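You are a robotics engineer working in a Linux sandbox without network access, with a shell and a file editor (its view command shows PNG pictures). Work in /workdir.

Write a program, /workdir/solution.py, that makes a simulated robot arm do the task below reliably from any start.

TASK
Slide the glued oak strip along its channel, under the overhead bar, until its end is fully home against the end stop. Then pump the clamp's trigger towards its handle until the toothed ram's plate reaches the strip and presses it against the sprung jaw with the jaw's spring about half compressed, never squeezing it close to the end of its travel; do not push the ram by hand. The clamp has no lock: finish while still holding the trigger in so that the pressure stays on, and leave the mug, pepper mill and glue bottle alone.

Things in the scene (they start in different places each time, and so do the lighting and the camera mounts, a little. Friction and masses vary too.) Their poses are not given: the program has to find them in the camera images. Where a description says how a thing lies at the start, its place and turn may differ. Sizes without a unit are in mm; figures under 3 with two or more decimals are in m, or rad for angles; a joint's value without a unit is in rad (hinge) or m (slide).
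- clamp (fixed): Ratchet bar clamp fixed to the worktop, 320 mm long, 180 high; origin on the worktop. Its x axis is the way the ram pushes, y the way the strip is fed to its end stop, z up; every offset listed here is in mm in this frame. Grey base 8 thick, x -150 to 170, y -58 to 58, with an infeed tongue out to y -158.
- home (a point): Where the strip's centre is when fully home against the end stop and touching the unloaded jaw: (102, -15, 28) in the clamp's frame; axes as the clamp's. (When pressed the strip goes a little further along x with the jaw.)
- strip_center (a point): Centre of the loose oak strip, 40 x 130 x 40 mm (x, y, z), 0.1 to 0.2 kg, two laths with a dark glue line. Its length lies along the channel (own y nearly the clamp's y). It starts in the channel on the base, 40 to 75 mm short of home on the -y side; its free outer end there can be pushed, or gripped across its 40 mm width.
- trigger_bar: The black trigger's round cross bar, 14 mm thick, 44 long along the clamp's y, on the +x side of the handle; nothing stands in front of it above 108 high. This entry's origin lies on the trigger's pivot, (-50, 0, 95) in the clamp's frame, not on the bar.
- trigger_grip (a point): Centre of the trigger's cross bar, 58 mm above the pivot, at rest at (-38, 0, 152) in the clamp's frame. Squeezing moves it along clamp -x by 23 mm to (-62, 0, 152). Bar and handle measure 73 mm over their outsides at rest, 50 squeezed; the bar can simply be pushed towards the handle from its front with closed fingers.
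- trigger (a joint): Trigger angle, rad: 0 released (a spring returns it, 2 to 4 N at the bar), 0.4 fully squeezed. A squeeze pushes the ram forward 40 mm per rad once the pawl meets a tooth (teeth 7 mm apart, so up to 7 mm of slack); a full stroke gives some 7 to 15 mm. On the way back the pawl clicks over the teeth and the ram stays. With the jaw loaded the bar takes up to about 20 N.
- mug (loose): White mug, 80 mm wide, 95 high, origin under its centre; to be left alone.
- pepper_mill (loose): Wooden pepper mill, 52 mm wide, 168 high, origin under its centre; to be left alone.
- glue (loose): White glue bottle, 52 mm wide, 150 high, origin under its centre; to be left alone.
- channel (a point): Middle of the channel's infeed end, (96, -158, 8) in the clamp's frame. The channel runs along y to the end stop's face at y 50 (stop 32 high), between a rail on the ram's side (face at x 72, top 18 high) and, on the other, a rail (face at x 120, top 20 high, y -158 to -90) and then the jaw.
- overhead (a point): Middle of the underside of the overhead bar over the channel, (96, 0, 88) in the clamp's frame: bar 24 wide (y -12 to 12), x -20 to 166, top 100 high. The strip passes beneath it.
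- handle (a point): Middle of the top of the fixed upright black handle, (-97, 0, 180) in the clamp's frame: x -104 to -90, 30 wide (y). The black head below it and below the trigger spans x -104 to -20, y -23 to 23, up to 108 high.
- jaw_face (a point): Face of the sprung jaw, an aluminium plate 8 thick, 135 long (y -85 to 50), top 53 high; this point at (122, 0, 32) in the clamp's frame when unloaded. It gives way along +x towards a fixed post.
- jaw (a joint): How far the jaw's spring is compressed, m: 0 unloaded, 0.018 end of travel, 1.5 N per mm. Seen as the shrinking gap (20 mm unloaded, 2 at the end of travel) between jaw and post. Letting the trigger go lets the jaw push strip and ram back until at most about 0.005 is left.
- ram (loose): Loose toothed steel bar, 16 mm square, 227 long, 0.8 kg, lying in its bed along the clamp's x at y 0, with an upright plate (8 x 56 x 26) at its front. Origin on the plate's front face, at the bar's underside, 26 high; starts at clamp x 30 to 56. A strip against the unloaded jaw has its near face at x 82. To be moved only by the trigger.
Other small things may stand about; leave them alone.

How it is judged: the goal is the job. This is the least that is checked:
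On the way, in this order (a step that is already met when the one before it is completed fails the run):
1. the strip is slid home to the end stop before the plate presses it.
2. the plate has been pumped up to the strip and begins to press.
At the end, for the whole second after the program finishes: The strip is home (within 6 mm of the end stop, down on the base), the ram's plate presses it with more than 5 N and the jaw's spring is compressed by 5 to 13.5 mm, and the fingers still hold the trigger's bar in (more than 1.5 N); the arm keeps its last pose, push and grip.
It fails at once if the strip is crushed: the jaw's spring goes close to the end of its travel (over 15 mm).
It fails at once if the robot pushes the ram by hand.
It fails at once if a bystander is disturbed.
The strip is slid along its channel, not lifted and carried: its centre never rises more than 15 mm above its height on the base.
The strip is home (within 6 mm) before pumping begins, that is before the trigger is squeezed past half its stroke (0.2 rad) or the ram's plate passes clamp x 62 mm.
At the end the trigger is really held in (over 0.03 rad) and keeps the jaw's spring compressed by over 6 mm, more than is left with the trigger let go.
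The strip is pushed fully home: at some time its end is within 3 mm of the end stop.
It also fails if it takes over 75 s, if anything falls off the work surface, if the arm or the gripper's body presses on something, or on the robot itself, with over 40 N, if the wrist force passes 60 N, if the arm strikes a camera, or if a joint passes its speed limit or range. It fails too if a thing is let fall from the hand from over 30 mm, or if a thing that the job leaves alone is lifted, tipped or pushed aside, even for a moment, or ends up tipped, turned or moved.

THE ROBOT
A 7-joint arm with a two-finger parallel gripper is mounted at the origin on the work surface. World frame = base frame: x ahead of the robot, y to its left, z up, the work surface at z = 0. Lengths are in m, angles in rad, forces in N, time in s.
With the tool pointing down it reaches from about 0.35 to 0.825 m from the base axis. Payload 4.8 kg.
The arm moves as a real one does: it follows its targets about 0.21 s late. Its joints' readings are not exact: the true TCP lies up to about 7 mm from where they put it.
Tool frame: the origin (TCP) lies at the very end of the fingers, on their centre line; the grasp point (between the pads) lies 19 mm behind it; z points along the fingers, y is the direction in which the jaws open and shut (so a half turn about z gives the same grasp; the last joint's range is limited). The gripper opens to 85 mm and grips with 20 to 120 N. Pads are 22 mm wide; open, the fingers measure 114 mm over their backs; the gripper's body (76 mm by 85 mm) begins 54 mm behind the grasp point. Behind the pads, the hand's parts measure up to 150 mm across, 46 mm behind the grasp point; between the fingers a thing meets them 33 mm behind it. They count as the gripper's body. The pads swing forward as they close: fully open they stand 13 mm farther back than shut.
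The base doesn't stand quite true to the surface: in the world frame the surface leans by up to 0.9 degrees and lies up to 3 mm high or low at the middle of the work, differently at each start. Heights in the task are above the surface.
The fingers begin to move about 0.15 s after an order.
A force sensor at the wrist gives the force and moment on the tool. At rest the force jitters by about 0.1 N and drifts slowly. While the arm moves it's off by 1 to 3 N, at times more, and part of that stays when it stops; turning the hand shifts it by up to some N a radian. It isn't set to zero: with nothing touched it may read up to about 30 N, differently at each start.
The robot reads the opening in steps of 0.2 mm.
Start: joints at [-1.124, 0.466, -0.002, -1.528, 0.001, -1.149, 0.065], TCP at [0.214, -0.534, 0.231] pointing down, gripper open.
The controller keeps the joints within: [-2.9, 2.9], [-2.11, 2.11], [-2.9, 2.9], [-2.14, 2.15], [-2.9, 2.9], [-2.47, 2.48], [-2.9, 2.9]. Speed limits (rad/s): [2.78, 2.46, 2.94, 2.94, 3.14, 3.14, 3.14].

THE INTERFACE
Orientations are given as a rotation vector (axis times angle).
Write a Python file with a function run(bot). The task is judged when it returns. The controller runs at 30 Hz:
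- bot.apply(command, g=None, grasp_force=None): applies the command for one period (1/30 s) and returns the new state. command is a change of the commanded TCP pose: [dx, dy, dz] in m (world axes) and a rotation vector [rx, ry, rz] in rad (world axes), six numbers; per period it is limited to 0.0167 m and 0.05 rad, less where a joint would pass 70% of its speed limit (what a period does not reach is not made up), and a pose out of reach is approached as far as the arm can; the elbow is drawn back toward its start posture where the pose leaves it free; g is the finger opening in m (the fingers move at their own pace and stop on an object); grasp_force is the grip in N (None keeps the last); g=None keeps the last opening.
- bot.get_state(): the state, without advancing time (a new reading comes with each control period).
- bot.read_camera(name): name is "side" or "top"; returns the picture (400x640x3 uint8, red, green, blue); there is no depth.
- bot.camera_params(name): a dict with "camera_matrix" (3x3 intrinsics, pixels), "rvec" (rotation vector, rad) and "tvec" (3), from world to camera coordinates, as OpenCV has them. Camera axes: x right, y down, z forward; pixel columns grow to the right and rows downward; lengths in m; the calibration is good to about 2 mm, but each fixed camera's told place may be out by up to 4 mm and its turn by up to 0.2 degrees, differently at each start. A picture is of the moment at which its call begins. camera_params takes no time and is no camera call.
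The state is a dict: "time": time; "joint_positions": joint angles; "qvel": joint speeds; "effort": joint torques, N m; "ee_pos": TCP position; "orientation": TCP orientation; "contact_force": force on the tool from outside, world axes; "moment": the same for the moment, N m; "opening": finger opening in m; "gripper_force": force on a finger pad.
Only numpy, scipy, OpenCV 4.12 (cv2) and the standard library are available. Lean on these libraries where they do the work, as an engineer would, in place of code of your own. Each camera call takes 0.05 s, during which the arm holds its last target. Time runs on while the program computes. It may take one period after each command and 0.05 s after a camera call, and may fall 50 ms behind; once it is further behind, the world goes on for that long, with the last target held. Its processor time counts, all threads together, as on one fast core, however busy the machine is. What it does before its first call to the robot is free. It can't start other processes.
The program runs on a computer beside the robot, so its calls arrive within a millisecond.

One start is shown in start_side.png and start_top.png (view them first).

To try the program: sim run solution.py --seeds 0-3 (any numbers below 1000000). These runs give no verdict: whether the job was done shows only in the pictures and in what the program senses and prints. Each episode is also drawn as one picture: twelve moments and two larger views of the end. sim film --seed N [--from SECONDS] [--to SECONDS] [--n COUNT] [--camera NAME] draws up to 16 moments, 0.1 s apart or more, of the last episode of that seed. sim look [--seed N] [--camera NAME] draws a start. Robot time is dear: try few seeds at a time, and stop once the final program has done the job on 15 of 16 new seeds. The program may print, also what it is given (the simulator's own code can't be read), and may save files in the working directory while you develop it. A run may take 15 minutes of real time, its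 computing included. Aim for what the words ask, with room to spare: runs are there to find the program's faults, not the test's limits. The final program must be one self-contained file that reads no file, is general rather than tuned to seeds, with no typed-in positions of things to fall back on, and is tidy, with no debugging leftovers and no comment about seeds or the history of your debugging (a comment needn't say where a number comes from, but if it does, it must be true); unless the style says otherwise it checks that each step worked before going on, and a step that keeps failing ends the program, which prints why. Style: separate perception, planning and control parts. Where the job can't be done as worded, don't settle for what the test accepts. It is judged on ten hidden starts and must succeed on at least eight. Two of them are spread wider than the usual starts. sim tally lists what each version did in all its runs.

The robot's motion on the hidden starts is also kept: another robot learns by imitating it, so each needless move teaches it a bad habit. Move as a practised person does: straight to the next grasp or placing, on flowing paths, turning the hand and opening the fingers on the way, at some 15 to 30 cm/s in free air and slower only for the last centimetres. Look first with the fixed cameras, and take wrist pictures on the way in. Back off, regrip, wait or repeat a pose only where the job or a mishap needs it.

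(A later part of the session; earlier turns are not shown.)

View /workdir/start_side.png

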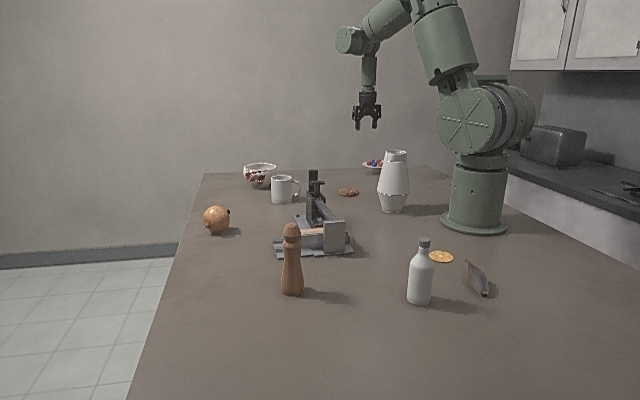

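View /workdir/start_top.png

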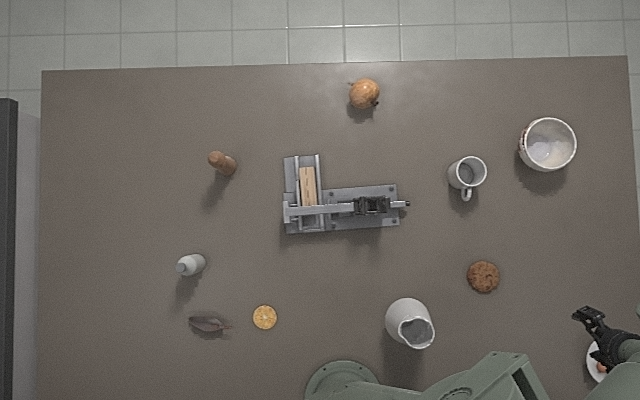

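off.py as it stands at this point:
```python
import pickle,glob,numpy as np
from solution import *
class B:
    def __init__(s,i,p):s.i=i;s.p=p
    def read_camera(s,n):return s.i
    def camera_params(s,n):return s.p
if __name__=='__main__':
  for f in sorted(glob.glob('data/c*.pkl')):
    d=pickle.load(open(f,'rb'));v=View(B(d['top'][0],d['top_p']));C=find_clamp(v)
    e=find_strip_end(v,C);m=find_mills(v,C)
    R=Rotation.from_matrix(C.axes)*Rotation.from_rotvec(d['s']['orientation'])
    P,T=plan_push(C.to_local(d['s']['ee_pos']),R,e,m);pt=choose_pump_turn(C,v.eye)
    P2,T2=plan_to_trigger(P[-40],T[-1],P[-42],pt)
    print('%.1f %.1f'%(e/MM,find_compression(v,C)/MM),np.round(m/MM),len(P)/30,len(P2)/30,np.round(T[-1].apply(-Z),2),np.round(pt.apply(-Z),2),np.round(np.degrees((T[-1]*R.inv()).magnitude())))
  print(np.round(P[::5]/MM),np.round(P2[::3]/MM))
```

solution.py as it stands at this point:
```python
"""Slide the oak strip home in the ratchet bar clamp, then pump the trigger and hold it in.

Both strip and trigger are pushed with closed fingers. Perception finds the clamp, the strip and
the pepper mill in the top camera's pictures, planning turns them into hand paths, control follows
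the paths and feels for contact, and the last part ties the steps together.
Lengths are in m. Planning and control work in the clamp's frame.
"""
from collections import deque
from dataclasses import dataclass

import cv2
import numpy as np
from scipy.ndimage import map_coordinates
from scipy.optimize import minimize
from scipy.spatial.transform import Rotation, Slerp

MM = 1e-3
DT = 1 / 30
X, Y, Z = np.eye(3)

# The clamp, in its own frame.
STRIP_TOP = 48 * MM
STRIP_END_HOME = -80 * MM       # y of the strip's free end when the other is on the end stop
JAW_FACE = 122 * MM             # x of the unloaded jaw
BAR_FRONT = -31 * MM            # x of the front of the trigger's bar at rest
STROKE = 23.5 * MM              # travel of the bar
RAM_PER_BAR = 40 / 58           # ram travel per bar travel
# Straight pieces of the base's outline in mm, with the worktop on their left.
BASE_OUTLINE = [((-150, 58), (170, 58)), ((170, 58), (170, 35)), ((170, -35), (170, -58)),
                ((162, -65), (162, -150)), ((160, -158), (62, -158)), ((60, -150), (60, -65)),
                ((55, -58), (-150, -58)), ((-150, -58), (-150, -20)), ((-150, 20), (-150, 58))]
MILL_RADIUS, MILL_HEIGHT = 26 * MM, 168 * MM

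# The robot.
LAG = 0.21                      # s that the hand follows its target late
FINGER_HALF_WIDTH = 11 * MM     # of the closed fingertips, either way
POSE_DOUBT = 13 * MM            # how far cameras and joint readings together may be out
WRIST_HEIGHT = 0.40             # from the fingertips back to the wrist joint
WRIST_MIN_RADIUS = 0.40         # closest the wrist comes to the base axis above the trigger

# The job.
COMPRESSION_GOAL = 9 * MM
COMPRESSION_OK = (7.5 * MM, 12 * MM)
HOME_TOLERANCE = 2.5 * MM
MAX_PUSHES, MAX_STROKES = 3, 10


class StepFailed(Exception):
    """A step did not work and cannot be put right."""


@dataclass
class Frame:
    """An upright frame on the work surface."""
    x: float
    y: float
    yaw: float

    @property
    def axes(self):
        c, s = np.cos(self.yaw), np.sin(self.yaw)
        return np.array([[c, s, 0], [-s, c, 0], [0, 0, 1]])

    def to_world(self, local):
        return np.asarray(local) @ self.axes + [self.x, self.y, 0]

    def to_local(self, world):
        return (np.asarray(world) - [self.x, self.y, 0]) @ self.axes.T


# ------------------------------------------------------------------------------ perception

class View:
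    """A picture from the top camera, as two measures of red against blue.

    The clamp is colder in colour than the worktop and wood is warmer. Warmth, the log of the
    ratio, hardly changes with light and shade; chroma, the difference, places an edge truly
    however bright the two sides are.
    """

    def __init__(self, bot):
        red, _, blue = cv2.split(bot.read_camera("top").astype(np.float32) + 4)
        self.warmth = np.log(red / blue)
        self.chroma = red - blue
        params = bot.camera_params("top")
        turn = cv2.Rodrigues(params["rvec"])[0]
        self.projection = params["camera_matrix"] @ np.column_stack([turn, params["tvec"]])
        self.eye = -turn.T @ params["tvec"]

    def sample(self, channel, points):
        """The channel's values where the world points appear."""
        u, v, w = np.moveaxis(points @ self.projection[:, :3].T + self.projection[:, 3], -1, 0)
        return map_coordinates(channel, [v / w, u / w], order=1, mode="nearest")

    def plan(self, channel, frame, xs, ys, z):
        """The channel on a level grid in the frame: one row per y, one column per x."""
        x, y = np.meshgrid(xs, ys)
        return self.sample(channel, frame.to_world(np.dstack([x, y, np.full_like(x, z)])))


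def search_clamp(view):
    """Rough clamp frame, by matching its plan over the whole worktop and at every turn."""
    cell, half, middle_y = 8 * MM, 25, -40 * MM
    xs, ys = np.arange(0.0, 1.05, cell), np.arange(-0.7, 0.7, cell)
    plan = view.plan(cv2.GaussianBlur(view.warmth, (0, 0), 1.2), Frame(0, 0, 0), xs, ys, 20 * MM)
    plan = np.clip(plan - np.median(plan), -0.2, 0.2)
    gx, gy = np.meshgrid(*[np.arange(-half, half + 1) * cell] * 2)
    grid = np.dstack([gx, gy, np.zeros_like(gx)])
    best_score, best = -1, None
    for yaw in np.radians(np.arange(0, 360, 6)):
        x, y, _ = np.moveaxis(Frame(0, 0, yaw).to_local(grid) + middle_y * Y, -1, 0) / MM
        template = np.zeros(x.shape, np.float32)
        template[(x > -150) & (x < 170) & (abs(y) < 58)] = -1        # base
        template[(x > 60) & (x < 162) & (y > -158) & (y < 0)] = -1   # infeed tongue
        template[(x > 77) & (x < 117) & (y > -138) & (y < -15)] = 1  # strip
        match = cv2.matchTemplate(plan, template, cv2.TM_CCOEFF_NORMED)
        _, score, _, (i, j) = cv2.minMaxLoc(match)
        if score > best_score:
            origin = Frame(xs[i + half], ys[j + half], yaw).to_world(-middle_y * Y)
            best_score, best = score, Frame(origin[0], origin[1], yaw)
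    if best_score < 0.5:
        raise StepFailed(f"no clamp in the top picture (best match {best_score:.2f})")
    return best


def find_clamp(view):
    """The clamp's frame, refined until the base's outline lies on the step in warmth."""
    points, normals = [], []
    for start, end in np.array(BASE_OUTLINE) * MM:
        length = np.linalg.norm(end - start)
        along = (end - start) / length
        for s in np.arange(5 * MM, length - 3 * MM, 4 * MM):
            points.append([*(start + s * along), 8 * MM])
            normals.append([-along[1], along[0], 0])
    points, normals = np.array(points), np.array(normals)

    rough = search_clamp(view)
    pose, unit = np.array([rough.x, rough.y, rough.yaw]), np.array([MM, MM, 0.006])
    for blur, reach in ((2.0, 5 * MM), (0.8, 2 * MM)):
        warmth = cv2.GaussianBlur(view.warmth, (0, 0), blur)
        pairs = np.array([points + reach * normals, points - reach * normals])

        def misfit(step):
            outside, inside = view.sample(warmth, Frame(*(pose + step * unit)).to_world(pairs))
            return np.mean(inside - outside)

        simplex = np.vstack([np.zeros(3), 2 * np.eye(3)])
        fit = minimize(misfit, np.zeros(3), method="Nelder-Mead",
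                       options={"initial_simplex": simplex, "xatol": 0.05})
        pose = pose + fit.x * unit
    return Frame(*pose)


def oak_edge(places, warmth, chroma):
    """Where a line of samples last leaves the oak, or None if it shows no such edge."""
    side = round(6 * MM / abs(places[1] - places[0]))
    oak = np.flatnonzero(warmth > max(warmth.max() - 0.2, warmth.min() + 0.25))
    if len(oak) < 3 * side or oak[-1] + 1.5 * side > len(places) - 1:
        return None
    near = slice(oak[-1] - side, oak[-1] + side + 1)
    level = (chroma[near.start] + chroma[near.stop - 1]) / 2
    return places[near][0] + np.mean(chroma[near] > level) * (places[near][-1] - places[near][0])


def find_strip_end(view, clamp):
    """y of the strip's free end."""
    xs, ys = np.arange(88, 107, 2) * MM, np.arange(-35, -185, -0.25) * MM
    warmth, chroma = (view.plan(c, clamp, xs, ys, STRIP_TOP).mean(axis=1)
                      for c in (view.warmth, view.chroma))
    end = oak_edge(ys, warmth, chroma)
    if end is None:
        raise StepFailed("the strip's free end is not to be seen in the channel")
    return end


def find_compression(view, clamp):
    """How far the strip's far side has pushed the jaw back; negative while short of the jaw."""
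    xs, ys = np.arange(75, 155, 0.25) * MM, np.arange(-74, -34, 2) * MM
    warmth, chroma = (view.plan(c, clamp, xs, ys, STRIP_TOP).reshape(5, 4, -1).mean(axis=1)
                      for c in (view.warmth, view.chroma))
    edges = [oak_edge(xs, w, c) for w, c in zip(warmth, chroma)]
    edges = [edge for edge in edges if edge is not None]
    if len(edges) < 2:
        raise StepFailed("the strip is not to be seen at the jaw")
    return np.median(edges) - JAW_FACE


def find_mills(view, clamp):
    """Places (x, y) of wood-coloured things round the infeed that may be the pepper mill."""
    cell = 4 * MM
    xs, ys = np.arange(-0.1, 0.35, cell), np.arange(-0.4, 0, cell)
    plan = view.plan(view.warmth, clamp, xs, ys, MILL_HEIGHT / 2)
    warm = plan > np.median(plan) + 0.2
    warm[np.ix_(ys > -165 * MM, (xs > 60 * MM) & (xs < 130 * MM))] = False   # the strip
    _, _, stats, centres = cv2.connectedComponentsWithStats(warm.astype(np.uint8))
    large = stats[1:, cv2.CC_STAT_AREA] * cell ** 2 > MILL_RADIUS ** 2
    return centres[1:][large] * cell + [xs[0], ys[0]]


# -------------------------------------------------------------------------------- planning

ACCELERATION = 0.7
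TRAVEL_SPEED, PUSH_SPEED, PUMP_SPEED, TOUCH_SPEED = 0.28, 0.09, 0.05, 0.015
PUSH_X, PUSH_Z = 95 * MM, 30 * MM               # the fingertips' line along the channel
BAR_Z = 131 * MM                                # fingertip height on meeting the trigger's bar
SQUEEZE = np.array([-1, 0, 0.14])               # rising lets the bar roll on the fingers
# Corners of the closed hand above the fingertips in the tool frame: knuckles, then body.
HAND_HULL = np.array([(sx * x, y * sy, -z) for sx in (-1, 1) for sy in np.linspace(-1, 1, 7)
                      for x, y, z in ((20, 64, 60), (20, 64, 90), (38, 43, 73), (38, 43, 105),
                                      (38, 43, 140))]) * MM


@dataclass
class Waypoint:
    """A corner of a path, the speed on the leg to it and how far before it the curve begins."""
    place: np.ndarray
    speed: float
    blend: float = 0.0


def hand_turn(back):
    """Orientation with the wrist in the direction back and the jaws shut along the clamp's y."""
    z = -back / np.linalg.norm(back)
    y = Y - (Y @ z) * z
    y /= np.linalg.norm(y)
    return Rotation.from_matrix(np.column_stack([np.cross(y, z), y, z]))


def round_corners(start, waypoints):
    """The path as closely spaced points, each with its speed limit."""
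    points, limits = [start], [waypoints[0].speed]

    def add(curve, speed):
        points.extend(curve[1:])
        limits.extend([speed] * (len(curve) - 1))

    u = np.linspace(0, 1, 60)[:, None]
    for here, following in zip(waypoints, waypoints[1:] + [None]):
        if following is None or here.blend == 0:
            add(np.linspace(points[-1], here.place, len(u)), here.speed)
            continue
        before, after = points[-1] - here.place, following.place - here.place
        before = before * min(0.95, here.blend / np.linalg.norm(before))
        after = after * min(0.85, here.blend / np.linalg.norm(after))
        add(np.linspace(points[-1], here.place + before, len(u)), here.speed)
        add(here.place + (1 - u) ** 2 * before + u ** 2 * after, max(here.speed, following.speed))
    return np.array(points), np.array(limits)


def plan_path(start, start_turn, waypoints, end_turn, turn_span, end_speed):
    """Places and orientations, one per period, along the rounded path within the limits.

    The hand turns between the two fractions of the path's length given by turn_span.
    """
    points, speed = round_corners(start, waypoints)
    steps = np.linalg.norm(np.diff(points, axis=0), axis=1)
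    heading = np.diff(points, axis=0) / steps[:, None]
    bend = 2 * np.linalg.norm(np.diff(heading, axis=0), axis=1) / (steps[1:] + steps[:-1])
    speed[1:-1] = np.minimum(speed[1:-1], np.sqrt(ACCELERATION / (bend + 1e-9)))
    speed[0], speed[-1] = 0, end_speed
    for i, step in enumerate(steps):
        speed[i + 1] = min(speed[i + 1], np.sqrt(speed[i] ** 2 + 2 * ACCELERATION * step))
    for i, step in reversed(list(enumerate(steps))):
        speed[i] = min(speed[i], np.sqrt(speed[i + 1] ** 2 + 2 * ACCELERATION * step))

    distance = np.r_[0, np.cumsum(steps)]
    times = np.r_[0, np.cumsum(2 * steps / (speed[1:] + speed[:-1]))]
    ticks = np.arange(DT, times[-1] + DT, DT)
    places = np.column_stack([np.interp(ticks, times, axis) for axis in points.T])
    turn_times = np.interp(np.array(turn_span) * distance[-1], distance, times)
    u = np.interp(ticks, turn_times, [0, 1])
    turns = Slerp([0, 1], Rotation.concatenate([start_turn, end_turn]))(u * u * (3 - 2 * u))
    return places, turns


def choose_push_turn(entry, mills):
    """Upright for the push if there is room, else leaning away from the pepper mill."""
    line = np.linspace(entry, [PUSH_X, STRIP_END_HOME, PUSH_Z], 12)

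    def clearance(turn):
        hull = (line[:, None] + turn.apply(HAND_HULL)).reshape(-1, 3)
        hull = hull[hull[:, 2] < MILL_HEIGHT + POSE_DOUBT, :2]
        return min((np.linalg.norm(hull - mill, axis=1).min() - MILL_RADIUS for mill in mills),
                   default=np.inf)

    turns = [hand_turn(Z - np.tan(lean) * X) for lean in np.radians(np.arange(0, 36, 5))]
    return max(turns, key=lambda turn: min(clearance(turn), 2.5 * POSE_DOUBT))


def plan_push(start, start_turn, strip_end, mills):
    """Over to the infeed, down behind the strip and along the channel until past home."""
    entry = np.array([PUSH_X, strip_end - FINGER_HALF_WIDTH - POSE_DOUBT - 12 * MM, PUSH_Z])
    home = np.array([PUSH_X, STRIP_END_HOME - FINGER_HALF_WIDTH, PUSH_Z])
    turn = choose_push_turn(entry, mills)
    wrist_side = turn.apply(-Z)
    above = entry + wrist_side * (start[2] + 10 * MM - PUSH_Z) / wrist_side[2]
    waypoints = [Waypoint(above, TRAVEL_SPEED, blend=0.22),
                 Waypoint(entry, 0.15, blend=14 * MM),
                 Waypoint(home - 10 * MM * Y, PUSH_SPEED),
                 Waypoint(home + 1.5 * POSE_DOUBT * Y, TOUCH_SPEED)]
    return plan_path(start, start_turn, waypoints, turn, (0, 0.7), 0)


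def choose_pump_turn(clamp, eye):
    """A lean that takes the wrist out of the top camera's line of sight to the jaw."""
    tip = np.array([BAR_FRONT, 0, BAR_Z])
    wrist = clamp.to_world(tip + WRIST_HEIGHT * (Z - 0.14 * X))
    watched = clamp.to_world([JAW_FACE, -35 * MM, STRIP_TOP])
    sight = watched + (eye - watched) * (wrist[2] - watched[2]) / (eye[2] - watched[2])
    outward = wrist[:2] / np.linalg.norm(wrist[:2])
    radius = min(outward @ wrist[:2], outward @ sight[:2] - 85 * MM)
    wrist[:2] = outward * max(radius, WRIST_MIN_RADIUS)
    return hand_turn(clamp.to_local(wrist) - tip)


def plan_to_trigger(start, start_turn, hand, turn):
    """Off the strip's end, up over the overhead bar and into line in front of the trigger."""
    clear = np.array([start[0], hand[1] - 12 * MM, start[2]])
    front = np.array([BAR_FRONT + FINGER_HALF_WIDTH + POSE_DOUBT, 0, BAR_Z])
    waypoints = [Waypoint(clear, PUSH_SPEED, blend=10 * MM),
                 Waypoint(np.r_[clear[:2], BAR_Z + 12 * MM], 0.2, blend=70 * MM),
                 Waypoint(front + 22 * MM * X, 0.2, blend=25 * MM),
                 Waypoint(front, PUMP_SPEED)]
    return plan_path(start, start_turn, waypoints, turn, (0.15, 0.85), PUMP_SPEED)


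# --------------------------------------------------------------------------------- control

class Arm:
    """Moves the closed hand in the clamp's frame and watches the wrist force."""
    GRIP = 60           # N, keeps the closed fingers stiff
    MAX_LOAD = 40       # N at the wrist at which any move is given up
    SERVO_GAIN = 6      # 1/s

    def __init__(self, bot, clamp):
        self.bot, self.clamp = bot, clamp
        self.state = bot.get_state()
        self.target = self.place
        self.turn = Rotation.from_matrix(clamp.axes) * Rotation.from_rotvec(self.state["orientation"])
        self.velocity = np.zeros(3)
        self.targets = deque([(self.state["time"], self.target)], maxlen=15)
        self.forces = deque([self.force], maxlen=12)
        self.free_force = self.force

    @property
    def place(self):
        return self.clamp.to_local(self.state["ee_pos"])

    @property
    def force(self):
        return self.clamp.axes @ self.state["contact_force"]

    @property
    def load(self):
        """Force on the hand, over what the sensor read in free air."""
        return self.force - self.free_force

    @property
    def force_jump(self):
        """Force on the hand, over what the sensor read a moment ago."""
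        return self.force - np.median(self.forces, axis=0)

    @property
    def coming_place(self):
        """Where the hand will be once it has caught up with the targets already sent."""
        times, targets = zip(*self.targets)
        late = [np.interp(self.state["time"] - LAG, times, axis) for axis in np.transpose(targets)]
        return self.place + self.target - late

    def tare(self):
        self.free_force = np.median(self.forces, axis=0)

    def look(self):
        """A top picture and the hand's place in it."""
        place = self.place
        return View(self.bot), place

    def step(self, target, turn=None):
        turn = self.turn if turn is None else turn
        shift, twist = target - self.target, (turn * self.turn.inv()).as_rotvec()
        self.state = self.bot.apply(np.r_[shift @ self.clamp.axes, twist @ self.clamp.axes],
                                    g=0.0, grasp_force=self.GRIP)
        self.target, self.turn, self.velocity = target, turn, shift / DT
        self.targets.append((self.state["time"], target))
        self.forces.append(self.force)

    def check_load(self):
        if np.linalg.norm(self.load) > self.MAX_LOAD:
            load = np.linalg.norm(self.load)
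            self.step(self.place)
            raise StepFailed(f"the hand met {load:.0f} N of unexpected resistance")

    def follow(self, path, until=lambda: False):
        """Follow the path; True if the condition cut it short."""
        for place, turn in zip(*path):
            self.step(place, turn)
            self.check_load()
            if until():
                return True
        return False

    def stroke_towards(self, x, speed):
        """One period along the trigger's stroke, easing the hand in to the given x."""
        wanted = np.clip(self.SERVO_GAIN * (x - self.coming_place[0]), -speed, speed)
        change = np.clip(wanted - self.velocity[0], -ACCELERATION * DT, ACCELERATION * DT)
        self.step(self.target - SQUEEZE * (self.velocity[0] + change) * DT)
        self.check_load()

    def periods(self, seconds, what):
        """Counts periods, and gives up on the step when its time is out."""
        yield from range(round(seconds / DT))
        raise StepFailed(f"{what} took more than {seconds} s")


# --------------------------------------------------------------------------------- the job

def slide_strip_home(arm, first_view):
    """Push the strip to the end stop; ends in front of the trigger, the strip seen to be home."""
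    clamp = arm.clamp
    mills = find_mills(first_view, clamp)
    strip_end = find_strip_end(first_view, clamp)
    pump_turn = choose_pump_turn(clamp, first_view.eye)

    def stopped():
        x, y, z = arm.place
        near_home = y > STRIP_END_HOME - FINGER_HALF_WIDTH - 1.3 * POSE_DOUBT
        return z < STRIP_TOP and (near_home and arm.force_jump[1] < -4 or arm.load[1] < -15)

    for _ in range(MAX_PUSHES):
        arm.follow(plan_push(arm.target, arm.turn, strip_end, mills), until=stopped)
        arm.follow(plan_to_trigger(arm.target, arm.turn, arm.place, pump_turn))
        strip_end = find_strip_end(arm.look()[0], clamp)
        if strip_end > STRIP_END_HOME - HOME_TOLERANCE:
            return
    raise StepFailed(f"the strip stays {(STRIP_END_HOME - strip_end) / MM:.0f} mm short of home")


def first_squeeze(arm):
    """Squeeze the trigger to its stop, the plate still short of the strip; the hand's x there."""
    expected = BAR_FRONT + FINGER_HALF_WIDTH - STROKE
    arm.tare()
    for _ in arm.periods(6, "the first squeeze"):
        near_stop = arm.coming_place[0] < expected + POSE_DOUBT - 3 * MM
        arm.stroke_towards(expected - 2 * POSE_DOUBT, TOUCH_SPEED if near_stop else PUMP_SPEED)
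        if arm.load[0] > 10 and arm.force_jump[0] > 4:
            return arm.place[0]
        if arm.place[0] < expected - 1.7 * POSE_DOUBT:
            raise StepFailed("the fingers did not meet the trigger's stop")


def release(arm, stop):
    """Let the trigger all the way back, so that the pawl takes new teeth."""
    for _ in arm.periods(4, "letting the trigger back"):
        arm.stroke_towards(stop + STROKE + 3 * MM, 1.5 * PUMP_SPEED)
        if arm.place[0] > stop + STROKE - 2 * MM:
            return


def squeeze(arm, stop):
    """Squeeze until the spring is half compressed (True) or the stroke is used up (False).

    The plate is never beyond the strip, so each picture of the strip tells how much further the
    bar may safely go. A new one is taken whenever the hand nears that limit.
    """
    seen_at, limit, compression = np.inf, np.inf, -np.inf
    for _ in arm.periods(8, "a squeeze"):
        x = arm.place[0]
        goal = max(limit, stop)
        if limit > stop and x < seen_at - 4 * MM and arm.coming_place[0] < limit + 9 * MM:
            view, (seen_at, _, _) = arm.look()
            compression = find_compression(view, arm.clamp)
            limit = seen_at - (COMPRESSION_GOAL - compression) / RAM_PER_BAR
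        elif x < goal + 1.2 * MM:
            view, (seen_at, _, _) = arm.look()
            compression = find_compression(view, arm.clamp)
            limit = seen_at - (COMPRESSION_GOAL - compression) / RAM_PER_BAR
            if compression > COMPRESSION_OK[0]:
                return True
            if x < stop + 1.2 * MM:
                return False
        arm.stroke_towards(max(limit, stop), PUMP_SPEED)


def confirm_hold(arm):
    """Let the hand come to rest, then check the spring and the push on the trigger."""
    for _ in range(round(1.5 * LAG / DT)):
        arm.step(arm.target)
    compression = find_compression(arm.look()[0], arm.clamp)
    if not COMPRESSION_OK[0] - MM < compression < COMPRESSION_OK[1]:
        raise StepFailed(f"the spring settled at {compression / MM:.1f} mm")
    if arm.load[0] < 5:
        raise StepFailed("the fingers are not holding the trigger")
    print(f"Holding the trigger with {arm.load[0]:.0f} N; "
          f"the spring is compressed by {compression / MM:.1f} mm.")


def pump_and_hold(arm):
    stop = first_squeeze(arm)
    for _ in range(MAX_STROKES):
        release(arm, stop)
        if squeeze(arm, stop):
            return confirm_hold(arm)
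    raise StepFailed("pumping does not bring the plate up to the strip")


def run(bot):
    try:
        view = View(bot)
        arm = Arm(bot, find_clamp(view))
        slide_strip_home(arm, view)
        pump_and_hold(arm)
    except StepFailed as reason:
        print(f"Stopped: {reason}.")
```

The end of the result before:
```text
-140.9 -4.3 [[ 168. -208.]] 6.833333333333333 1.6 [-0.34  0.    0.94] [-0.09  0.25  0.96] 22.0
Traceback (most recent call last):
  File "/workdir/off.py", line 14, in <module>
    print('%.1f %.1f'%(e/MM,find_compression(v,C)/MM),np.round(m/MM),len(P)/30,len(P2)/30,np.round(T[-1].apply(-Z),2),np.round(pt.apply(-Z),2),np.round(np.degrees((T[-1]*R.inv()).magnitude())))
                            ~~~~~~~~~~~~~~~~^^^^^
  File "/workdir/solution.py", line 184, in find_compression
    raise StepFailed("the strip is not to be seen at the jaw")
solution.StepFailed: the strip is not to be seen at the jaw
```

```bash
cd /workdir; cat > d.py <<'E'
from off import *
np.set_printoptions(linewidth=250)
for f in sorted(glob.glob('data/c*.pkl')):
    d=pickle.load(open(f,'rb'));v=View(B(d['top'][0],d['top_p']));C=find_clamp(v)
    xs=np.arange(85,150,2.5)*MM;ys=np.arange(-66,-58,2)*MM
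    print((v.plan(v.warmth,C,xs,ys,.048).mean(0)*100).astype(int));print('      ',v.plan(v.chroma,C,xs,ys,.048).mean(0).astype(int))
E
python3 d.py
```

```text
[33 32 32 32 35 36 32 31 31 30 25 23 32 43 21  5  1  0  0 -1 -2 -3 -2 -3 -2 -1]
       [59 59 58 58 57 57 57 57 56 54 49 41 31 21 12  6  2  0 -1 -1 -3 -3 -3 -3 -3 -2]
[30 29 30 33 33 32 33 33 31 27 23 20 22 94 32  5  1  0  0  0 -1 -1 -1 -1 -1 -1]
       [52 52 53 53 53 53 53 52 51 48 43 37 28 18 11  5  2  0  0 -1 -1 -1 -1 -1 -1 -1]
[34 34 33 32 32 38 37 32 32 31 29 26 26 52 44  7  2  1  0  0 -1 -1 -2 -2 -2 -1]
       [51 52 52 51 51 50 50 50 50 49 47 41 34 24 15  9  5  2  0  0 -1 -2 -2 -2 -2 -2]
[36 36 33 32 38 38 33 31 31 30 28 24 27 85 47  5  0  0 -2 -3 -3 -3 -3 -3 -3 -2]
       [55 55 55 54 52 52 52 52 52 51 48 42 33 19 12  6  1 -1 -3 -3 -4 -4 -4 -4 -4 -4]
[29 27 26 27 29 29 28 28 28 25 21 20 32 47  8  1  0 -1 -2 -3 -3 -3 -3 -3 -3 -3]
       [46 46 45 45 45 45 46 46 45 41 36 29 20 10  5  1 -1 -2 -3 -3 -4 -4 -4 -4 -4 -4]
[33 33 33 34 39 43 37 32 33 33 30 25 26 40 27  6  2  1  0  0  0 -1 -2 -2 -2 -1]
       [37 38 38 38 37 37 37 38 38 37 35 31 25 18 12  8  5  3  1  0  0 -1 -1 -2 -2 -2]
[25 26 27 28 29 30 30 30 29 29 27 22 20 26 24  7  2  1  0  0  0  0 -1  0  0  0]
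       [44 46 47 48 48 48 48 48 48 47 45 41 35 26 18 10  5  2  0  0  0  0  0  0  0  0]
[ 38  40  38  38  44  43  34  34  33  31  26  26  81 118  14   2   0  -1  -2  -2  -2  -2  -3  -2  -2  -2]
       [56 56 55 55 54 54 54 54 54 50 45 37 27 16  9  3  0 -2 -2 -3 -3 -3 -3 -3 -3 -3]
[35 37 37 34 36 40 40 35 36 36 33 28 28 56 52 10  4  2  1  0  0 -1 -1 -1 -1  0]
       [53 54 54 54 53 53 53 54 54 53 50 45 38 23 13 13  8  5  2  0  0 -1 -1 -1 -1 -1]
[29 29 30 30 31 33 33 33 32 32 30 26 23 26 21  9  2  0  0 -1 -1 -1 -1 -1 -1 -1]
       [48 50 50 50 50 50 49 49 50 48 46 41 34 25 16  9  4  1  0  0 -1 -1 -1 -1 -1 -1]
[33 34 35 35 36 38 38 36 36 35 32 28 29 47 67 12  2  0  0  0  0  0  0  0  0 -1]
       [52 53 53 53 53 53 53 53 53 53 50 44 37 26 14  9  4  1  0  0  0  0  0  0  0 -1]
[33 33 34 37 41 40 31 31 31 28 24 24 47 54 15  4  2  1  0  0 -1 -2 -2 -2 -2 -1]
       [53 53 52 51 50 49 49 49 48 45 39 32 24 15  9  5  3  2  0  0 -1 -2 -2 -2 -2 -1]
[29 31 31 28 31 35 33 29 30 31 29 23 24 64 28  4  1  0  0  0  0 -1 -1 -1 -1 -1]
       [44 44 44 43 43 43 43 43 43 43 40 34 27 11  7  6  2  1  0  0  0 -1 -1 -1 -1 -1]
[32 33 34 34 34 39 38 34 34 32 29 24 23 34 38  5  0  0 -1 -3 -3 -3 -3 -3 -2 -2]
       [44 45 46 46 45 45 45 45 44 44 41 37 30 21 12  5  0 -1 -2 -2 -2 -2 -2 -2 -2 -3]
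[30 29 29 31 33 31 28 29 29 27 22 22 33 26 12  2  0  0 -1 -2 -2 -2 -2 -2 -2 -1]
       [47 47 47 46 46 46 46 46 46 43 38 31 23 14  7  2  0 -1 -2 -3 -3 -3 -3 -3 -3 -2]
[30 29 29 28 31 32 28 27 27 27 24 21 24 46 30  5  2  2  2  2  1  0  0 -1  0  0]
       [41 41 41 40 40 40 40 40 39 38 35 30 24 17 12  8  5  4  3  1  0  0  0  0  0  0]
```

```bash
cd /workdir; python3 - <<'E'
s=open('solution.py').read()
a=s.index('def oak_edge');b=s.index('def find_mills')
s=s[:a]+'''def oak_span(places, chroma):
    """Where a line of samples enters and leaves the oak, or None if it crosses none."""
    oak, metal = np.percentile(chroma, [85, 5])
    if oak - metal < 12:
        return None
    runs, _ = label(chroma > (oak + metal) / 2)
    span = places[runs == np.argmax(np.bincount(runs)[1:]) + 1]
    return span[0], span[-1]


def find_strip_end(view, clamp):
    """y of the strip's free end."""
    xs, ys = np.arange(88, 107, 2) * MM, np.arange(-175, 0, 0.25) * MM
    span = oak_span(ys, view.plan(view.chroma, clamp, xs, ys, STRIP_TOP).mean(axis=1))
    if span is None or span[1] - span[0] < 20 * MM or span[0] > STRIP_END_HOME + 5 * MM:
        raise StepFailed("the strip's free end is not to be seen in the channel")
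    return span[0]


def find_compression(view, clamp):
    """How far the strip's far side has pushed the jaw back; negative while short of the jaw."""
    xs, ys = np.arange(62, 158, 0.25) * MM, np.arange(-72, -32, 2) * MM
    bands = view.plan(view.chroma, clamp, xs, ys, STRIP_TOP).reshape(5, 4, -1).mean(axis=1)
    spans = [oak_span(xs, band) for band in bands]
    edges = [far for near, far in filter(None, spans) if abs(far - near - STRIP_WIDTH) < 5 * MM]
    if not edges:
        raise StepFailed("the strip is not to be seen at the jaw")
    return np.median(edges) - JAW_FACE


'''+s[b:]
s=s.replace("import map_coordinates","import label, map_coordinates").replace("STRIP_TOP = 48 * MM","STRIP_WIDTH, STRIP_TOP = 40 * MM, 48 * MM")
open('solution.py','w').write(s)
E
python3 off.py
```

```text
-140.0 -6.0 [[ 168. -208.]] 6.8 1.6 [-0.34  0.    0.94] [-0.09  0.25  0.96] 22.0
-138.2 -6.5 [[   6. -327.]] 6.2 1.6 [0. 0. 1.] [-0.01  0.31  0.95] 20.0
-123.8 -4.5 [[  11. -310.]
 [ 332.  -31.]] 6.2 1.6 [0. 0. 1.] [-0.15  0.19  0.97] 36.0
-129.5 -4.7 [[ -38. -335.]
 [ 333.  -95.]] 6.366666666666666 1.6 [0. 0. 1.] [-0.15  0.17  0.97] 34.0
-141.0 -7.5 [[ -45. -334.]] 6.466666666666667 1.6 [-0. -0.  1.] [-0.13  0.21  0.97] 28.0
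-141.8 -4.2 [[  24. -377.]
 [ 334. -170.]] 6.233333333333333 1.6 [0. 0. 1.] [-0.14  0.09  0.99] 34.0
-134.0 -3.5 [[ -27. -364.]] 6.2 1.6 [ 0. -0.  1.] [-0.1   0.19  0.98] 25.0
-124.5 -7.0 [[ -65. -349.]
 [ 317. -118.]] 6.3 1.6 [ 0. -0.  1.] [-0.14  0.19  0.97] 30.0
-123.2 -4.5 [[ 300. -228.]] 6.333333333333333 1.6 [0. 0. 1.] [-0.06  0.28  0.96] 14.0
-141.0 -4.2 [[ 200. -268.]] 6.666666666666667 1.6 [0. 0. 1.] [-0.11  0.18  0.98] 14.0
-154.5 -4.7 [[ 147. -375.]] 6.0 1.6 [-0. -0.  1.] [-0.07  0.18  0.98] 31.0
-123.0 -7.0 [[  -5. -380.]] 6.1 1.6 [-0.  0.  1.] [-0.14  0.07  0.99] 35.0
-148.2 -5.5 [[   1. -302.]
 [ 327. -124.]] 6.5 1.6 [0. 0. 1.] [-0.12  0.26  0.96] 31.0
-135.8 -4.7 [[ 324. -290.]] 6.433333333333334 1.6 [0. 0. 1.] [-0.07  0.2   0.98] 11.0
-122.5 -6.7 [[ -92. -328.]
 [ 305.  -94.]] 6.466666666666667 1.6 [0. 0. 1.] [-0.15  0.13  0.98] 29.0
Traceback (most recent call last):
  File "/workdir/off.py", line 14, in <module>
    print('%.1f %.1f'%(e/MM,find_compression(v,C)/MM),np.round(m/MM),len(P)/30,len(P2)/30,np.round(T[-1].apply(-Z),2),np.round(pt.apply(-Z),2),np.round(np.degrees((T[-1]*R.inv()).magnitude())))
                            ~~~~~~~~~~~~~~~~^^^^^
  File "/workdir/solution.py", line 180, in find_compression
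    raise StepFailed("the strip is not to be seen at the jaw")
solution.StepFailed: the strip is not to be seen at the jaw
```

```bash
cd /workdir; python3 - <<'E'
s=open('solution.py').read()
s=s.replace('''    edges = [far for near, far in filter(None, spans) if abs(far - near - STRIP_WIDTH) < 5 * MM]
''','''    # A band counts only if it shows the whole width; a side face in view adds to that.
    edges = [far for near, far in filter(None, spans)
             if -3 * MM < far - near - STRIP_WIDTH < 11 * MM]
''')
open('solution.py','w').write(s)
E
python3 off.py | tail -62 | head -62 | tr '\n' ' ' ; cat solution.py tail.txt > dev.py; sim run dev.py --seeds 0-1
cat > an.py <<'E'
from off import *
import sys
from scipy.ndimage import gaussian_filter1d
def jawline(v,C,img):
    g=img.astype(np.float32).mean(2);xs=np.arange(118,150,.1)*MM
    p=v.plan(g,C,xs,np.arange(-78,-40,1)*MM,.053).mean(0)
    k=gaussian_filter1d(np.convolve(p,np.ones(70)/70,'same'),8);return xs[45+k[45:-45].argmax()]/MM-126
fs=sorted(glob.glob('logs/*.pk'))[-int(sys.argv[1]):];o=[]
for f in fs:
    L,pics,p,ev,T=pickle.load(open(f,'rb'));v0=View(B(pics[0][2],p));C=find_clamp(v0);v=View(B(pics[-1][2],p))
    print('\n',f,np.round([C.x,C.y,np.degrees(C.yaw)],3),'T',round(T,1),'qmax',np.round(abs(L[:,10:]).max(0),2))
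    print(' '.join(f"{n.split('_')[-1][:4]}@{t}:{r}" for n,t,r in ev))
    P=C.to_local(L[:,4:7])/MM;Q=C.to_local(L[:,1:4])/MM;F=(L[:,7:10]-L[0,7:10])@C.axes.T
    m=P[:,2]<45;i=np.flatnonzero(m)[P[m,1].argmax()]
    try:c=find_compression(v,C)/MM;e=find_strip_end(v,C)/MM
    except Exception:c=e=np.nan
    print('home y %.1f F %.1f | final c %.1f jawline %.1f (start %.1f) end %.1f x %.1f (T: %.1f) F'%(P[i,1],F[m,1].min(),c,jawline(v,C,pics[-1][2]),jawline(v0,C,pics[0][2]),e,P[-1,0],P[-31,0]),np.round(F[-1],1))
    if len(sys.argv)>2:
        for r in np.c_[L[:,0],Q,P,F][::3]:
            if r[0]>3:print('%.2f'%r[0],*['%.1f'%x for x in r[1:]])
    u=v0.projection@np.r_[C.to_world([.04,-.04,.05]),1];u=(u[:2]/u[2]).astype(int)
    o.append(np.vstack([cv2.resize(pics[k][2][u[1]-55:u[1]+55,u[0]-70:u[0]+70,::-1],None,fx=3,fy=3,interpolation=cv2.INTER_CUBIC) for k in(1,-1)]))
o+=[o[0]*0]*(-len(o)%4);cv2.imwrite('t.png',np.vstack([np.hstack(o[i:i+4]) for i in range(0,len(o),4)]))
E
python3 an.py 1 v;python3 an.py 2
```

View /workdir/t.png

```text
 [ 327. -124.]] 6.5 1.6 [0. 0. 1.] [-0.12  0.26  0.96] 31.0 -135.8 -4.7 [[ 324. -290.]] 6.433333333333334 1.6 [0. 0. 1.] [-0.07  0.2   0.98] 11.0 -122.5 -6.7 [[ -92. -328.]  [ 305.  -94.]] 6.466666666666667 1.6 [0. 0. 1.] [-0.15  0.13  0.98] 29.0 -152.2 -5.0 [[ -90. -379.]  [ 252. -134.]] 6.833333333333333 1.6 [0. 0. 1.] [-0.16  0.06  0.99] 34.0 [[-694.  111.  231.]  [-682.  106.  231.]  [-651.   95.  231.]  [-608.   79.  232.]  [-565.   62.  232.]  [-521.   45.  233.]  [-477.   29.  233.]  [-434.   12.  234.]  [-390.   -4.  234.]  [-346.  -21.  235.]  [-303.  -37.  236.]  [-259.  -54.  236.]  [-216.  -70.  237.]  [-172.  -87.  237.]  [-128. -104.  238.]  [ -85. -120.  238.]  [ -41. -137.  233.]  [   1. -153.  221.]  [  39. -167.  199.]  [  69. -179.  165.]  [  88. -185.  123.]  [  94. -188.   80.]  [  95. -188.   51.]  [  95. -184.   33.]  [  95. -169.   30.]  [  95. -154.   30.]  [  95. -139.   30.]  [  95. -124.   30.]  [  95.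 -109.   30.]  [  95. -100.   30.]  [  95.  -98.   30.]  [  95.  -95.   30.]  [  95.  -93.   30.]  [  95.  -90.   30.]  [  95.  -88.   30.]  [  95.  -85.   30.]  [  95.  -83.   30.]  [  95.  -80.   30.]  [  95.  -78.   30.]  [  95.  -75.   30.]  [  95.  -73.   30.]] [[  95.  -91.   30.]  [  95.  -96.   30.]  [  95. -102.   35.]  [  95. -103.   45.]  [  95. -103.   63.]  [  95. -103.   83.]  [  92. -100.  103.]  [  87.  -93.  119.]  [  79.  -82.  130.]  [  67.  -67.  136.]  [  55.  -52.  137.]  [  43.  -36.  135.]  [  31.  -20.  133.]  [  17.   -7.  132.]  [   3.   -1.  131.]  [  -4.    0.  131.]] seed 0: ran (16.55 s)
  peaks (forces smoothed over 0.04 s; joint_speed as a share of its limit): {'wrist_N': 35.17, 'joint_speed': 0.29}
  printed:
    Holding the trigger with 19 N; the spring is compressed by 8.3 mm.
    [0.02283448 0.5580773  1.22897757]
seed 1: ran (16.78 s)
  peaks (forces smoothed over 0.04 s; joint_speed as a share of its limit): {'wrist_N': 27.34, 'joint_speed': 0.25}
  printed:
    Holding the trigger with 17 N; the spring is compressed by 8.8 mm.
    [0.04327503 0.55648058 1.25132477]
seed 0 drawn, picture: /workdir/pics/film_19_0.png
seed 1 drawn, picture: /workdir/pics/film_19_1.png
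2 run

 logs/r1799219291840132691.pk [ 5.3100e-01 -1.2000e-02  7.6031e+01] T 14.2 qmax [1.12 0.89 0.14 1.96 0.25 1.2  2.01]
mill@0.05:[[11.8, -309.9], [332.2, -31.5]] end@0.05:-123.8 end@6.93:-82.0 sque@8.77:-50.1 comp@9.48:-4.0 comp@9.97:-3.7 comp@10.52:-4.0 sque@10.52:0.0 comp@11.13:-4.0 comp@11.62:-3.7 comp@12.13:0.3 sque@12.13:0.0 comp@12.75:-0.5 comp@13.27:2.8 comp@13.38:5.5 comp@13.77:8.3 comp@13.85:8.5 sque@13.85:1.0 comp@14.2:8.3
home y -89.1 F -13.1 | final c 8.5 jawline 9.9 (start -0.7) end -82.5 x -43.0 (T: -42.7) F [19.1  9.2 22.6]
3.08 86.0 -155.2 130.0 56.8 -137.6 181.7 1.8 -2.8 1.4
3.18 92.1 -158.2 102.9 71.3 -145.0 159.1 -0.6 -2.2 -0.3
3.28 94.6 -159.5 78.2 81.6 -150.2 133.9 -0.3 -3.1 -0.0
3.38 95.0 -159.8 60.1 88.6 -153.5 108.1 -0.6 -1.9 -1.1
3.48 95.0 -159.8 45.2 93.9 -156.7 85.8 0.9 -1.9 -0.9
3.58 95.0 -157.4 34.8 97.5 -159.7 68.1 -0.0 -2.2 -0.2
3.68 95.0 -149.8 30.3 97.3 -160.2 52.8 -0.4 -2.6 0.1
3.78 95.0 -140.1 30.0 95.2 -156.1 40.1 -0.7 -2.7 0.2
3.88 95.0 -131.1 30.0 92.8 -148.3 32.0 -0.4 -2.8 -0.8
3.98 95.0 -122.1 30.0 92.4 -138.6 28.0 -0.5 -1.4 -0.1
4.08 95.0 -113.1 30.0 93.7 -130.2 28.8 -1.1 -2.3 -0.1
4.18 95.0 -104.3 30.0 94.6 -122.9 31.8 -1.2 -3.1 -0.2
4.28 95.0 -100.3 30.0 95.0 -114.9 33.4 -0.3 -2.5 -0.1
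4.38 95.0 -98.8 30.0 94.9 -107.0 33.4 -0.0 -1.3 0.4
4.48 95.0 -97.3 30.0 94.9 -102.4 32.6 -0.1 -2.4 0.3
4.58 95.0 -95.8 30.0 94.9 -100.0 31.2 -0.3 -2.8 0.3
4.68 95.0 -94.3 30.0 94.6 -97.8 29.8 -1.1 -2.5 0.8
4.78 95.0 -92.8 30.0 94.2 -95.7 29.1 -0.6 -2.5 0.2
4.88 95.0 -91.3 30.0 94.3 -94.1 29.4 -0.6 -2.6 -0.2
4.98 95.0 -89.8 30.0 94.5 -92.9 30.3 -0.2 -2.7 -0.3
5.08 95.0 -88.3 30.0 94.7 -91.7 30.9 -0.4 -2.5 -0.6
5.18 95.0 -86.8 30.0 94.7 -90.3 31.0 -0.8 -2.6 -0.6
5.28 95.0 -86.2 30.0 94.7 -89.3 31.0 -0.9 -9.6 0.9
5.38 95.0 -92.0 30.0 94.5 -89.1 31.4 -1.2 -13.1 1.2
5.48 95.0 -99.3 33.0 94.3 -89.2 31.5 -1.1 -11.5 1.0
5.58 95.0 -101.4 41.8 94.4 -89.8 32.9 -0.4 -1.2 -0.1
5.68 95.0 -101.4 57.8 95.0 -94.6 37.5 0.3 -2.6 0.5
5.78 95.0 -101.3 77.7 95.3 -97.7 43.1 -0.9 -2.8 -0.1
5.88 93.4 -99.3 97.5 93.9 -98.0 53.1 -1.1 -2.4 -0.0
5.98 88.7 -93.3 115.4 95.4 -102.4 73.3 0.3 -3.6 0.8
6.08 81.1 -83.7 127.8 96.9 -102.3 96.9 1.0 -2.0 0.3
6.18 70.3 -70.1 135.1 93.5 -97.5 116.1 -0.1 -2.1 2.0
6.28 58.0 -54.5 137.1 85.7 -88.4 130.1 -0.7 -1.0 1.3
6.38 45.7 -38.8 135.6 75.5 -75.8 138.7 -0.6 -2.3 0.9
6.48 33.3 -23.2 133.7 63.7 -61.0 142.4 -1.2 -1.1 0.8
6.58 19.9 -8.7 132.0 51.2 -45.2 142.7 -1.6 -1.3 0.6
6.68 5.8 -1.3 131.2 38.1 -29.4 141.2 -0.2 -3.5 1.6
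6.78 -3.2 -0.0 131.0 24.3 -16.5 139.7 -1.1 -1.2 0.3
6.88 -7.0 -0.0 131.0 11.9 -9.3 138.9 -0.5 -2.1 2.1
7.03 -11.5 -0.0 131.6 -0.8 -5.5 136.7 -1.2 -2.7 1.0
7.13 -16.5 -0.0 132.3 -5.8 -3.3 134.9 -0.1 -1.5 1.4
7.23 -21.5 -0.0 133.0 -10.5 -2.1 133.9 0.5 -1.8 0.6
7.33 -26.5 -0.0 133.7 -15.8 -2.1 133.6 -0.5 -2.4 0.7
7.43 -31.5 -0.0 134.4 -21.3 -2.5 133.4 0.2 -2.1 0.9
7.53 -34.5 -0.0 134.9 -26.7 -1.0 133.0 0.6 -2.2 0.7
7.63 -36.0 -0.0 135.1 -31.0 -0.5 133.2 3.0 -4.5 4.0
7.73 -37.5 -0.0 135.3 -34.0 -0.1 134.1 3.2 -4.6 -0.6
7.83 -39.0 -0.0 135.5 -36.0 0.4 134.7 4.1 -5.1 -1.2
7.93 -40.5 -0.0 135.7 -37.6 0.7 135.0 4.9 -6.7 0.7
8.03 -42.0 -0.0 135.9 -39.1 0.9 135.0 4.4 -7.3 3.6
8.13 -43.5 -0.0 136.1 -40.7 1.4 134.9 4.4 -7.3 3.2
8.23 -45.0 -0.0 136.3 -42.3 1.9 134.9 4.6 -7.3 3.1
8.33 -46.5 -0.0 136.5 -43.8 2.3 134.8 3.8 -7.5 2.5
8.43 -48.0 -0.0 136.7 -45.4 2.8 134.7 4.0 -6.9 1.8
8.53 -49.5 -0.0 137.0 -46.9 3.3 134.7 4.7 -7.1 1.1
8.63 -51.0 -0.0 137.2 -48.4 3.7 134.6 4.0 -7.4 0.3
8.73 -52.5 -0.0 137.4 -49.9 4.2 134.6 7.0 -8.1 0.2
8.83 -51.7 -0.0 137.3 -50.1 4.3 134.6 17.8 -11.6 1.3
8.93 -44.8 -0.0 136.3 -50.2 4.4 134.6 21.1 -13.0 1.9
9.03 -37.3 -0.0 135.3 -49.9 4.5 134.6 10.7 -15.9 0.9
9.13 -30.9 -0.0 134.4 -47.5 5.5 134.7 0.7 -4.4 1.5
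9.23 -26.1 -0.0 133.7 -40.9 6.3 135.0 0.8 -1.1 -0.6
9.33 -23.7 -0.0 133.3 -33.2 3.7 135.7 0.7 -1.7 0.1
9.43 -23.0 -0.0 133.2 -27.6 1.8 135.2 1.5 -0.7 1.2
9.58 -26.7 -0.0 133.8 -24.4 1.0 133.5 -0.3 -2.2 0.7
9.68 -31.7 -0.0 134.5 -24.7 0.8 133.2 -0.6 -2.2 0.9
9.78 -36.7 -0.0 135.2 -26.1 0.3 133.4 0.0 -2.0 0.8
9.88 -41.4 -0.0 135.8 -30.7 -0.8 133.6 3.4 1.2 5.1
10.03 -45.2 -0.0 136.4 -38.9 -1.2 133.8 5.8 0.8 6.8
10.13 -47.6 -0.0 136.7 -42.7 -1.2 134.2 4.9 -0.4 3.1
10.23 -48.6 -0.0 136.8 -45.5 -1.0 134.5 4.5 -3.2 -2.6
10.33 -49.2 -0.0 136.9 -47.4 -0.7 135.1 4.5 -3.8 -3.4
10.43 -49.6 -0.0 137.0 -48.8 -0.6 135.9 4.6 -3.6 -3.0
10.58 -47.4 -0.0 136.7 -49.6 -0.4 136.8 4.5 -2.4 -3.1
10.68 -40.2 -0.0 135.6 -49.8 -0.5 137.1 4.9 -2.6 -3.1
10.78 -32.7 -0.0 134.6 -48.8 -0.3 137.1 0.4 -3.9 0.9
10.88 -27.6 -0.0 133.9 -42.7 0.7 137.2 0.3 -2.9 1.0
10.98 -25.0 -0.0 133.5 -34.2 0.2 137.6 0.5 -2.2 0.2
11.08 -24.2 -0.0 133.4 -28.0 0.0 137.1 0.9 -2.2 -0.7
11.23 -27.9 -0.0 133.9 -25.2 0.2 135.1 0.1 -1.8 0.7
11.33 -32.9 -0.0 134.6 -25.3 -0.1 134.4 -0.7 -1.9 0.6
11.43 -37.9 -0.0 135.3 -26.8 -0.4 134.3 0.2 -2.1 0.1
11.53 -42.5 -0.0 136.0 -31.6 -1.2 134.4 10.7 5.7 14.3
11.68 -45.9 -0.0 136.5 -40.1 -1.7 134.2 4.2 -1.5 8.8
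11.78 -47.9 -0.0 136.7 -43.7 -1.5 134.0 4.5 -3.5 8.1
11.88 -48.9 -0.0 136.9 -46.0 -1.6 134.2 4.2 -1.8 2.4
11.98 -49.4 -0.0 136.9 -47.9 -1.4 134.6 6.0 -4.8 -3.9
12.08 -49.6 -0.0 137.0 -49.1 -1.3 134.8 6.8 -4.8 -4.9
12.23 -45.1 -0.0 136.3 -49.7 -1.2 134.9 7.2 -5.6 -5.1
12.33 -37.6 -0.0 135.3 -49.9 -1.2 134.9 6.6 -5.4 -4.0
12.43 -30.7 -0.0 134.3 -47.6 -0.8 135.0 1.1 -3.7 1.6
12.53 -26.1 -0.0 133.7 -41.0 0.3 135.1 1.9 -2.8 1.1
12.63 -23.8 -0.0 133.4 -32.8 0.1 135.4 1.2 -1.3 0.6
12.78 -23.9 -0.0 133.4 -25.2 -0.2 135.7 -0.0 -1.7 1.1
12.88 -28.6 -0.0 134.0 -24.4 -0.2 135.5 -0.1 -2.0 1.0
12.98 -33.6 -0.0 134.7 -24.6 -0.0 134.8 -0.2 -2.1 1.0
13.08 -37.7 -0.0 135.3 -27.3 -0.4 134.7 6.7 -0.6 3.4
13.18 -40.3 -0.0 135.7 -32.5 -1.4 134.9 10.1 6.4 13.3
13.33 -41.9 -0.0 135.9 -38.2 -1.8 135.1 16.8 10.0 23.1
13.48 -43.0 -0.0 136.0 -40.4 -1.8 135.2 18.5 10.8 27.8
13.58 -43.6 -0.0 136.1 -41.3 -1.8 135.2 18.6 9.5 26.3
13.68 -43.8 -0.0 136.2 -42.1 -1.8 135.2 18.9 9.5 27.7
13.88 -43.9 -0.0 136.2 -42.7 -1.8 135.2 18.8 9.7 27.6
13.98 -43.9 -0.0 136.2 -42.8 -1.8 135.2 18.8 9.7 27.8
14.08 -43.9 -0.0 136.2 -42.8 -1.8 135.3 18.6 9.6 27.3
14.23 -43.9 -0.0 136.2 -42.7 -1.8 135.2 18.2 9.5 26.6
14.33 -43.9 -0.0 136.2 -42.7 -1.8 135.3 18.0 9.4 26.3
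14.43 -43.9 -0.0 136.2 -42.7 -1.8 135.3 17.7 9.4 25.6
14.53 -43.9 -0.0 136.2 -42.6 -1.8 135.2 17.6 9.3 25.6
14.63 -43.9 -0.0 136.2 -42.6 -1.8 135.3 17.2 9.4 25.1
14.73 -43.9 -0.0 136.2 -42.6 -1.8 135.3 17.1 9.3 24.9
14.83 -43.9 -0.0 136.2 -42.7 -1.8 135.3 18.5 9.5 24.4
14.93 -43.9 -0.0 136.2 -42.8 -1.8 135.3 19.2 9.1 23.7
15.03 -43.9 -0.0 136.2 -42.9 -1.8 135.3 19.2 9.0 23.4
15.13 -43.9 -0.0 136.2 -43.0 -1.8 135.4 19.0 9.1 22.9

 logs/r1799219291617493073.pk [  0.51    0.117 102.777] T 14.4 qmax [1.12 0.87 0.3  2.01 0.27 1.29 1.53]
mill@0.05:[[168.3, -208.4]] end@0.05:-140.0 end@7.3:-81.8 sque@9.43:-55.0 comp@10.15:-6.2 comp@10.63:-6.2 comp@11.22:-6.2 sque@11.22:0.0 comp@11.83:-6.2 comp@12.72:1.0 sque@12.72:0.0 comp@13.33:-0.3 comp@13.82:3.0 comp@13.93:6.5 comp@14.08:8.0 sque@14.08:1.0 comp@14.43:8.8
home y -92.4 F -9.6 | final c 8.8 jawline -3.5 (start -0.8) end -82.0 x -46.7 (T: -46.9) F [ 14.7 -13.6   4.6]

 logs/r1799219291840132691.pk [ 5.3100e-01 -1.2000e-02  7.6031e+01] T 14.2 qmax [1.12 0.89 0.14 1.96 0.25 1.2  2.01]
mill@0.05:[[11.8, -309.9], [332.2, -31.5]] end@0.05:-123.8 end@6.93:-82.0 sque@8.77:-50.1 comp@9.48:-4.0 comp@9.97:-3.7 comp@10.52:-4.0 sque@10.52:0.0 comp@11.13:-4.0 comp@11.62:-3.7 comp@12.13:0.3 sque@12.13:0.0 comp@12.75:-0.5 comp@13.27:2.8 comp@13.38:5.5 comp@13.77:8.3 comp@13.85:8.5 sque@13.85:1.0 comp@14.2:8.3
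home y -89.1 F -13.1 | final c 8.5 jawline 9.9 (start -0.7) end -82.5 x -43.0 (T: -42.7) F [19.1  9.2 22.6]
```

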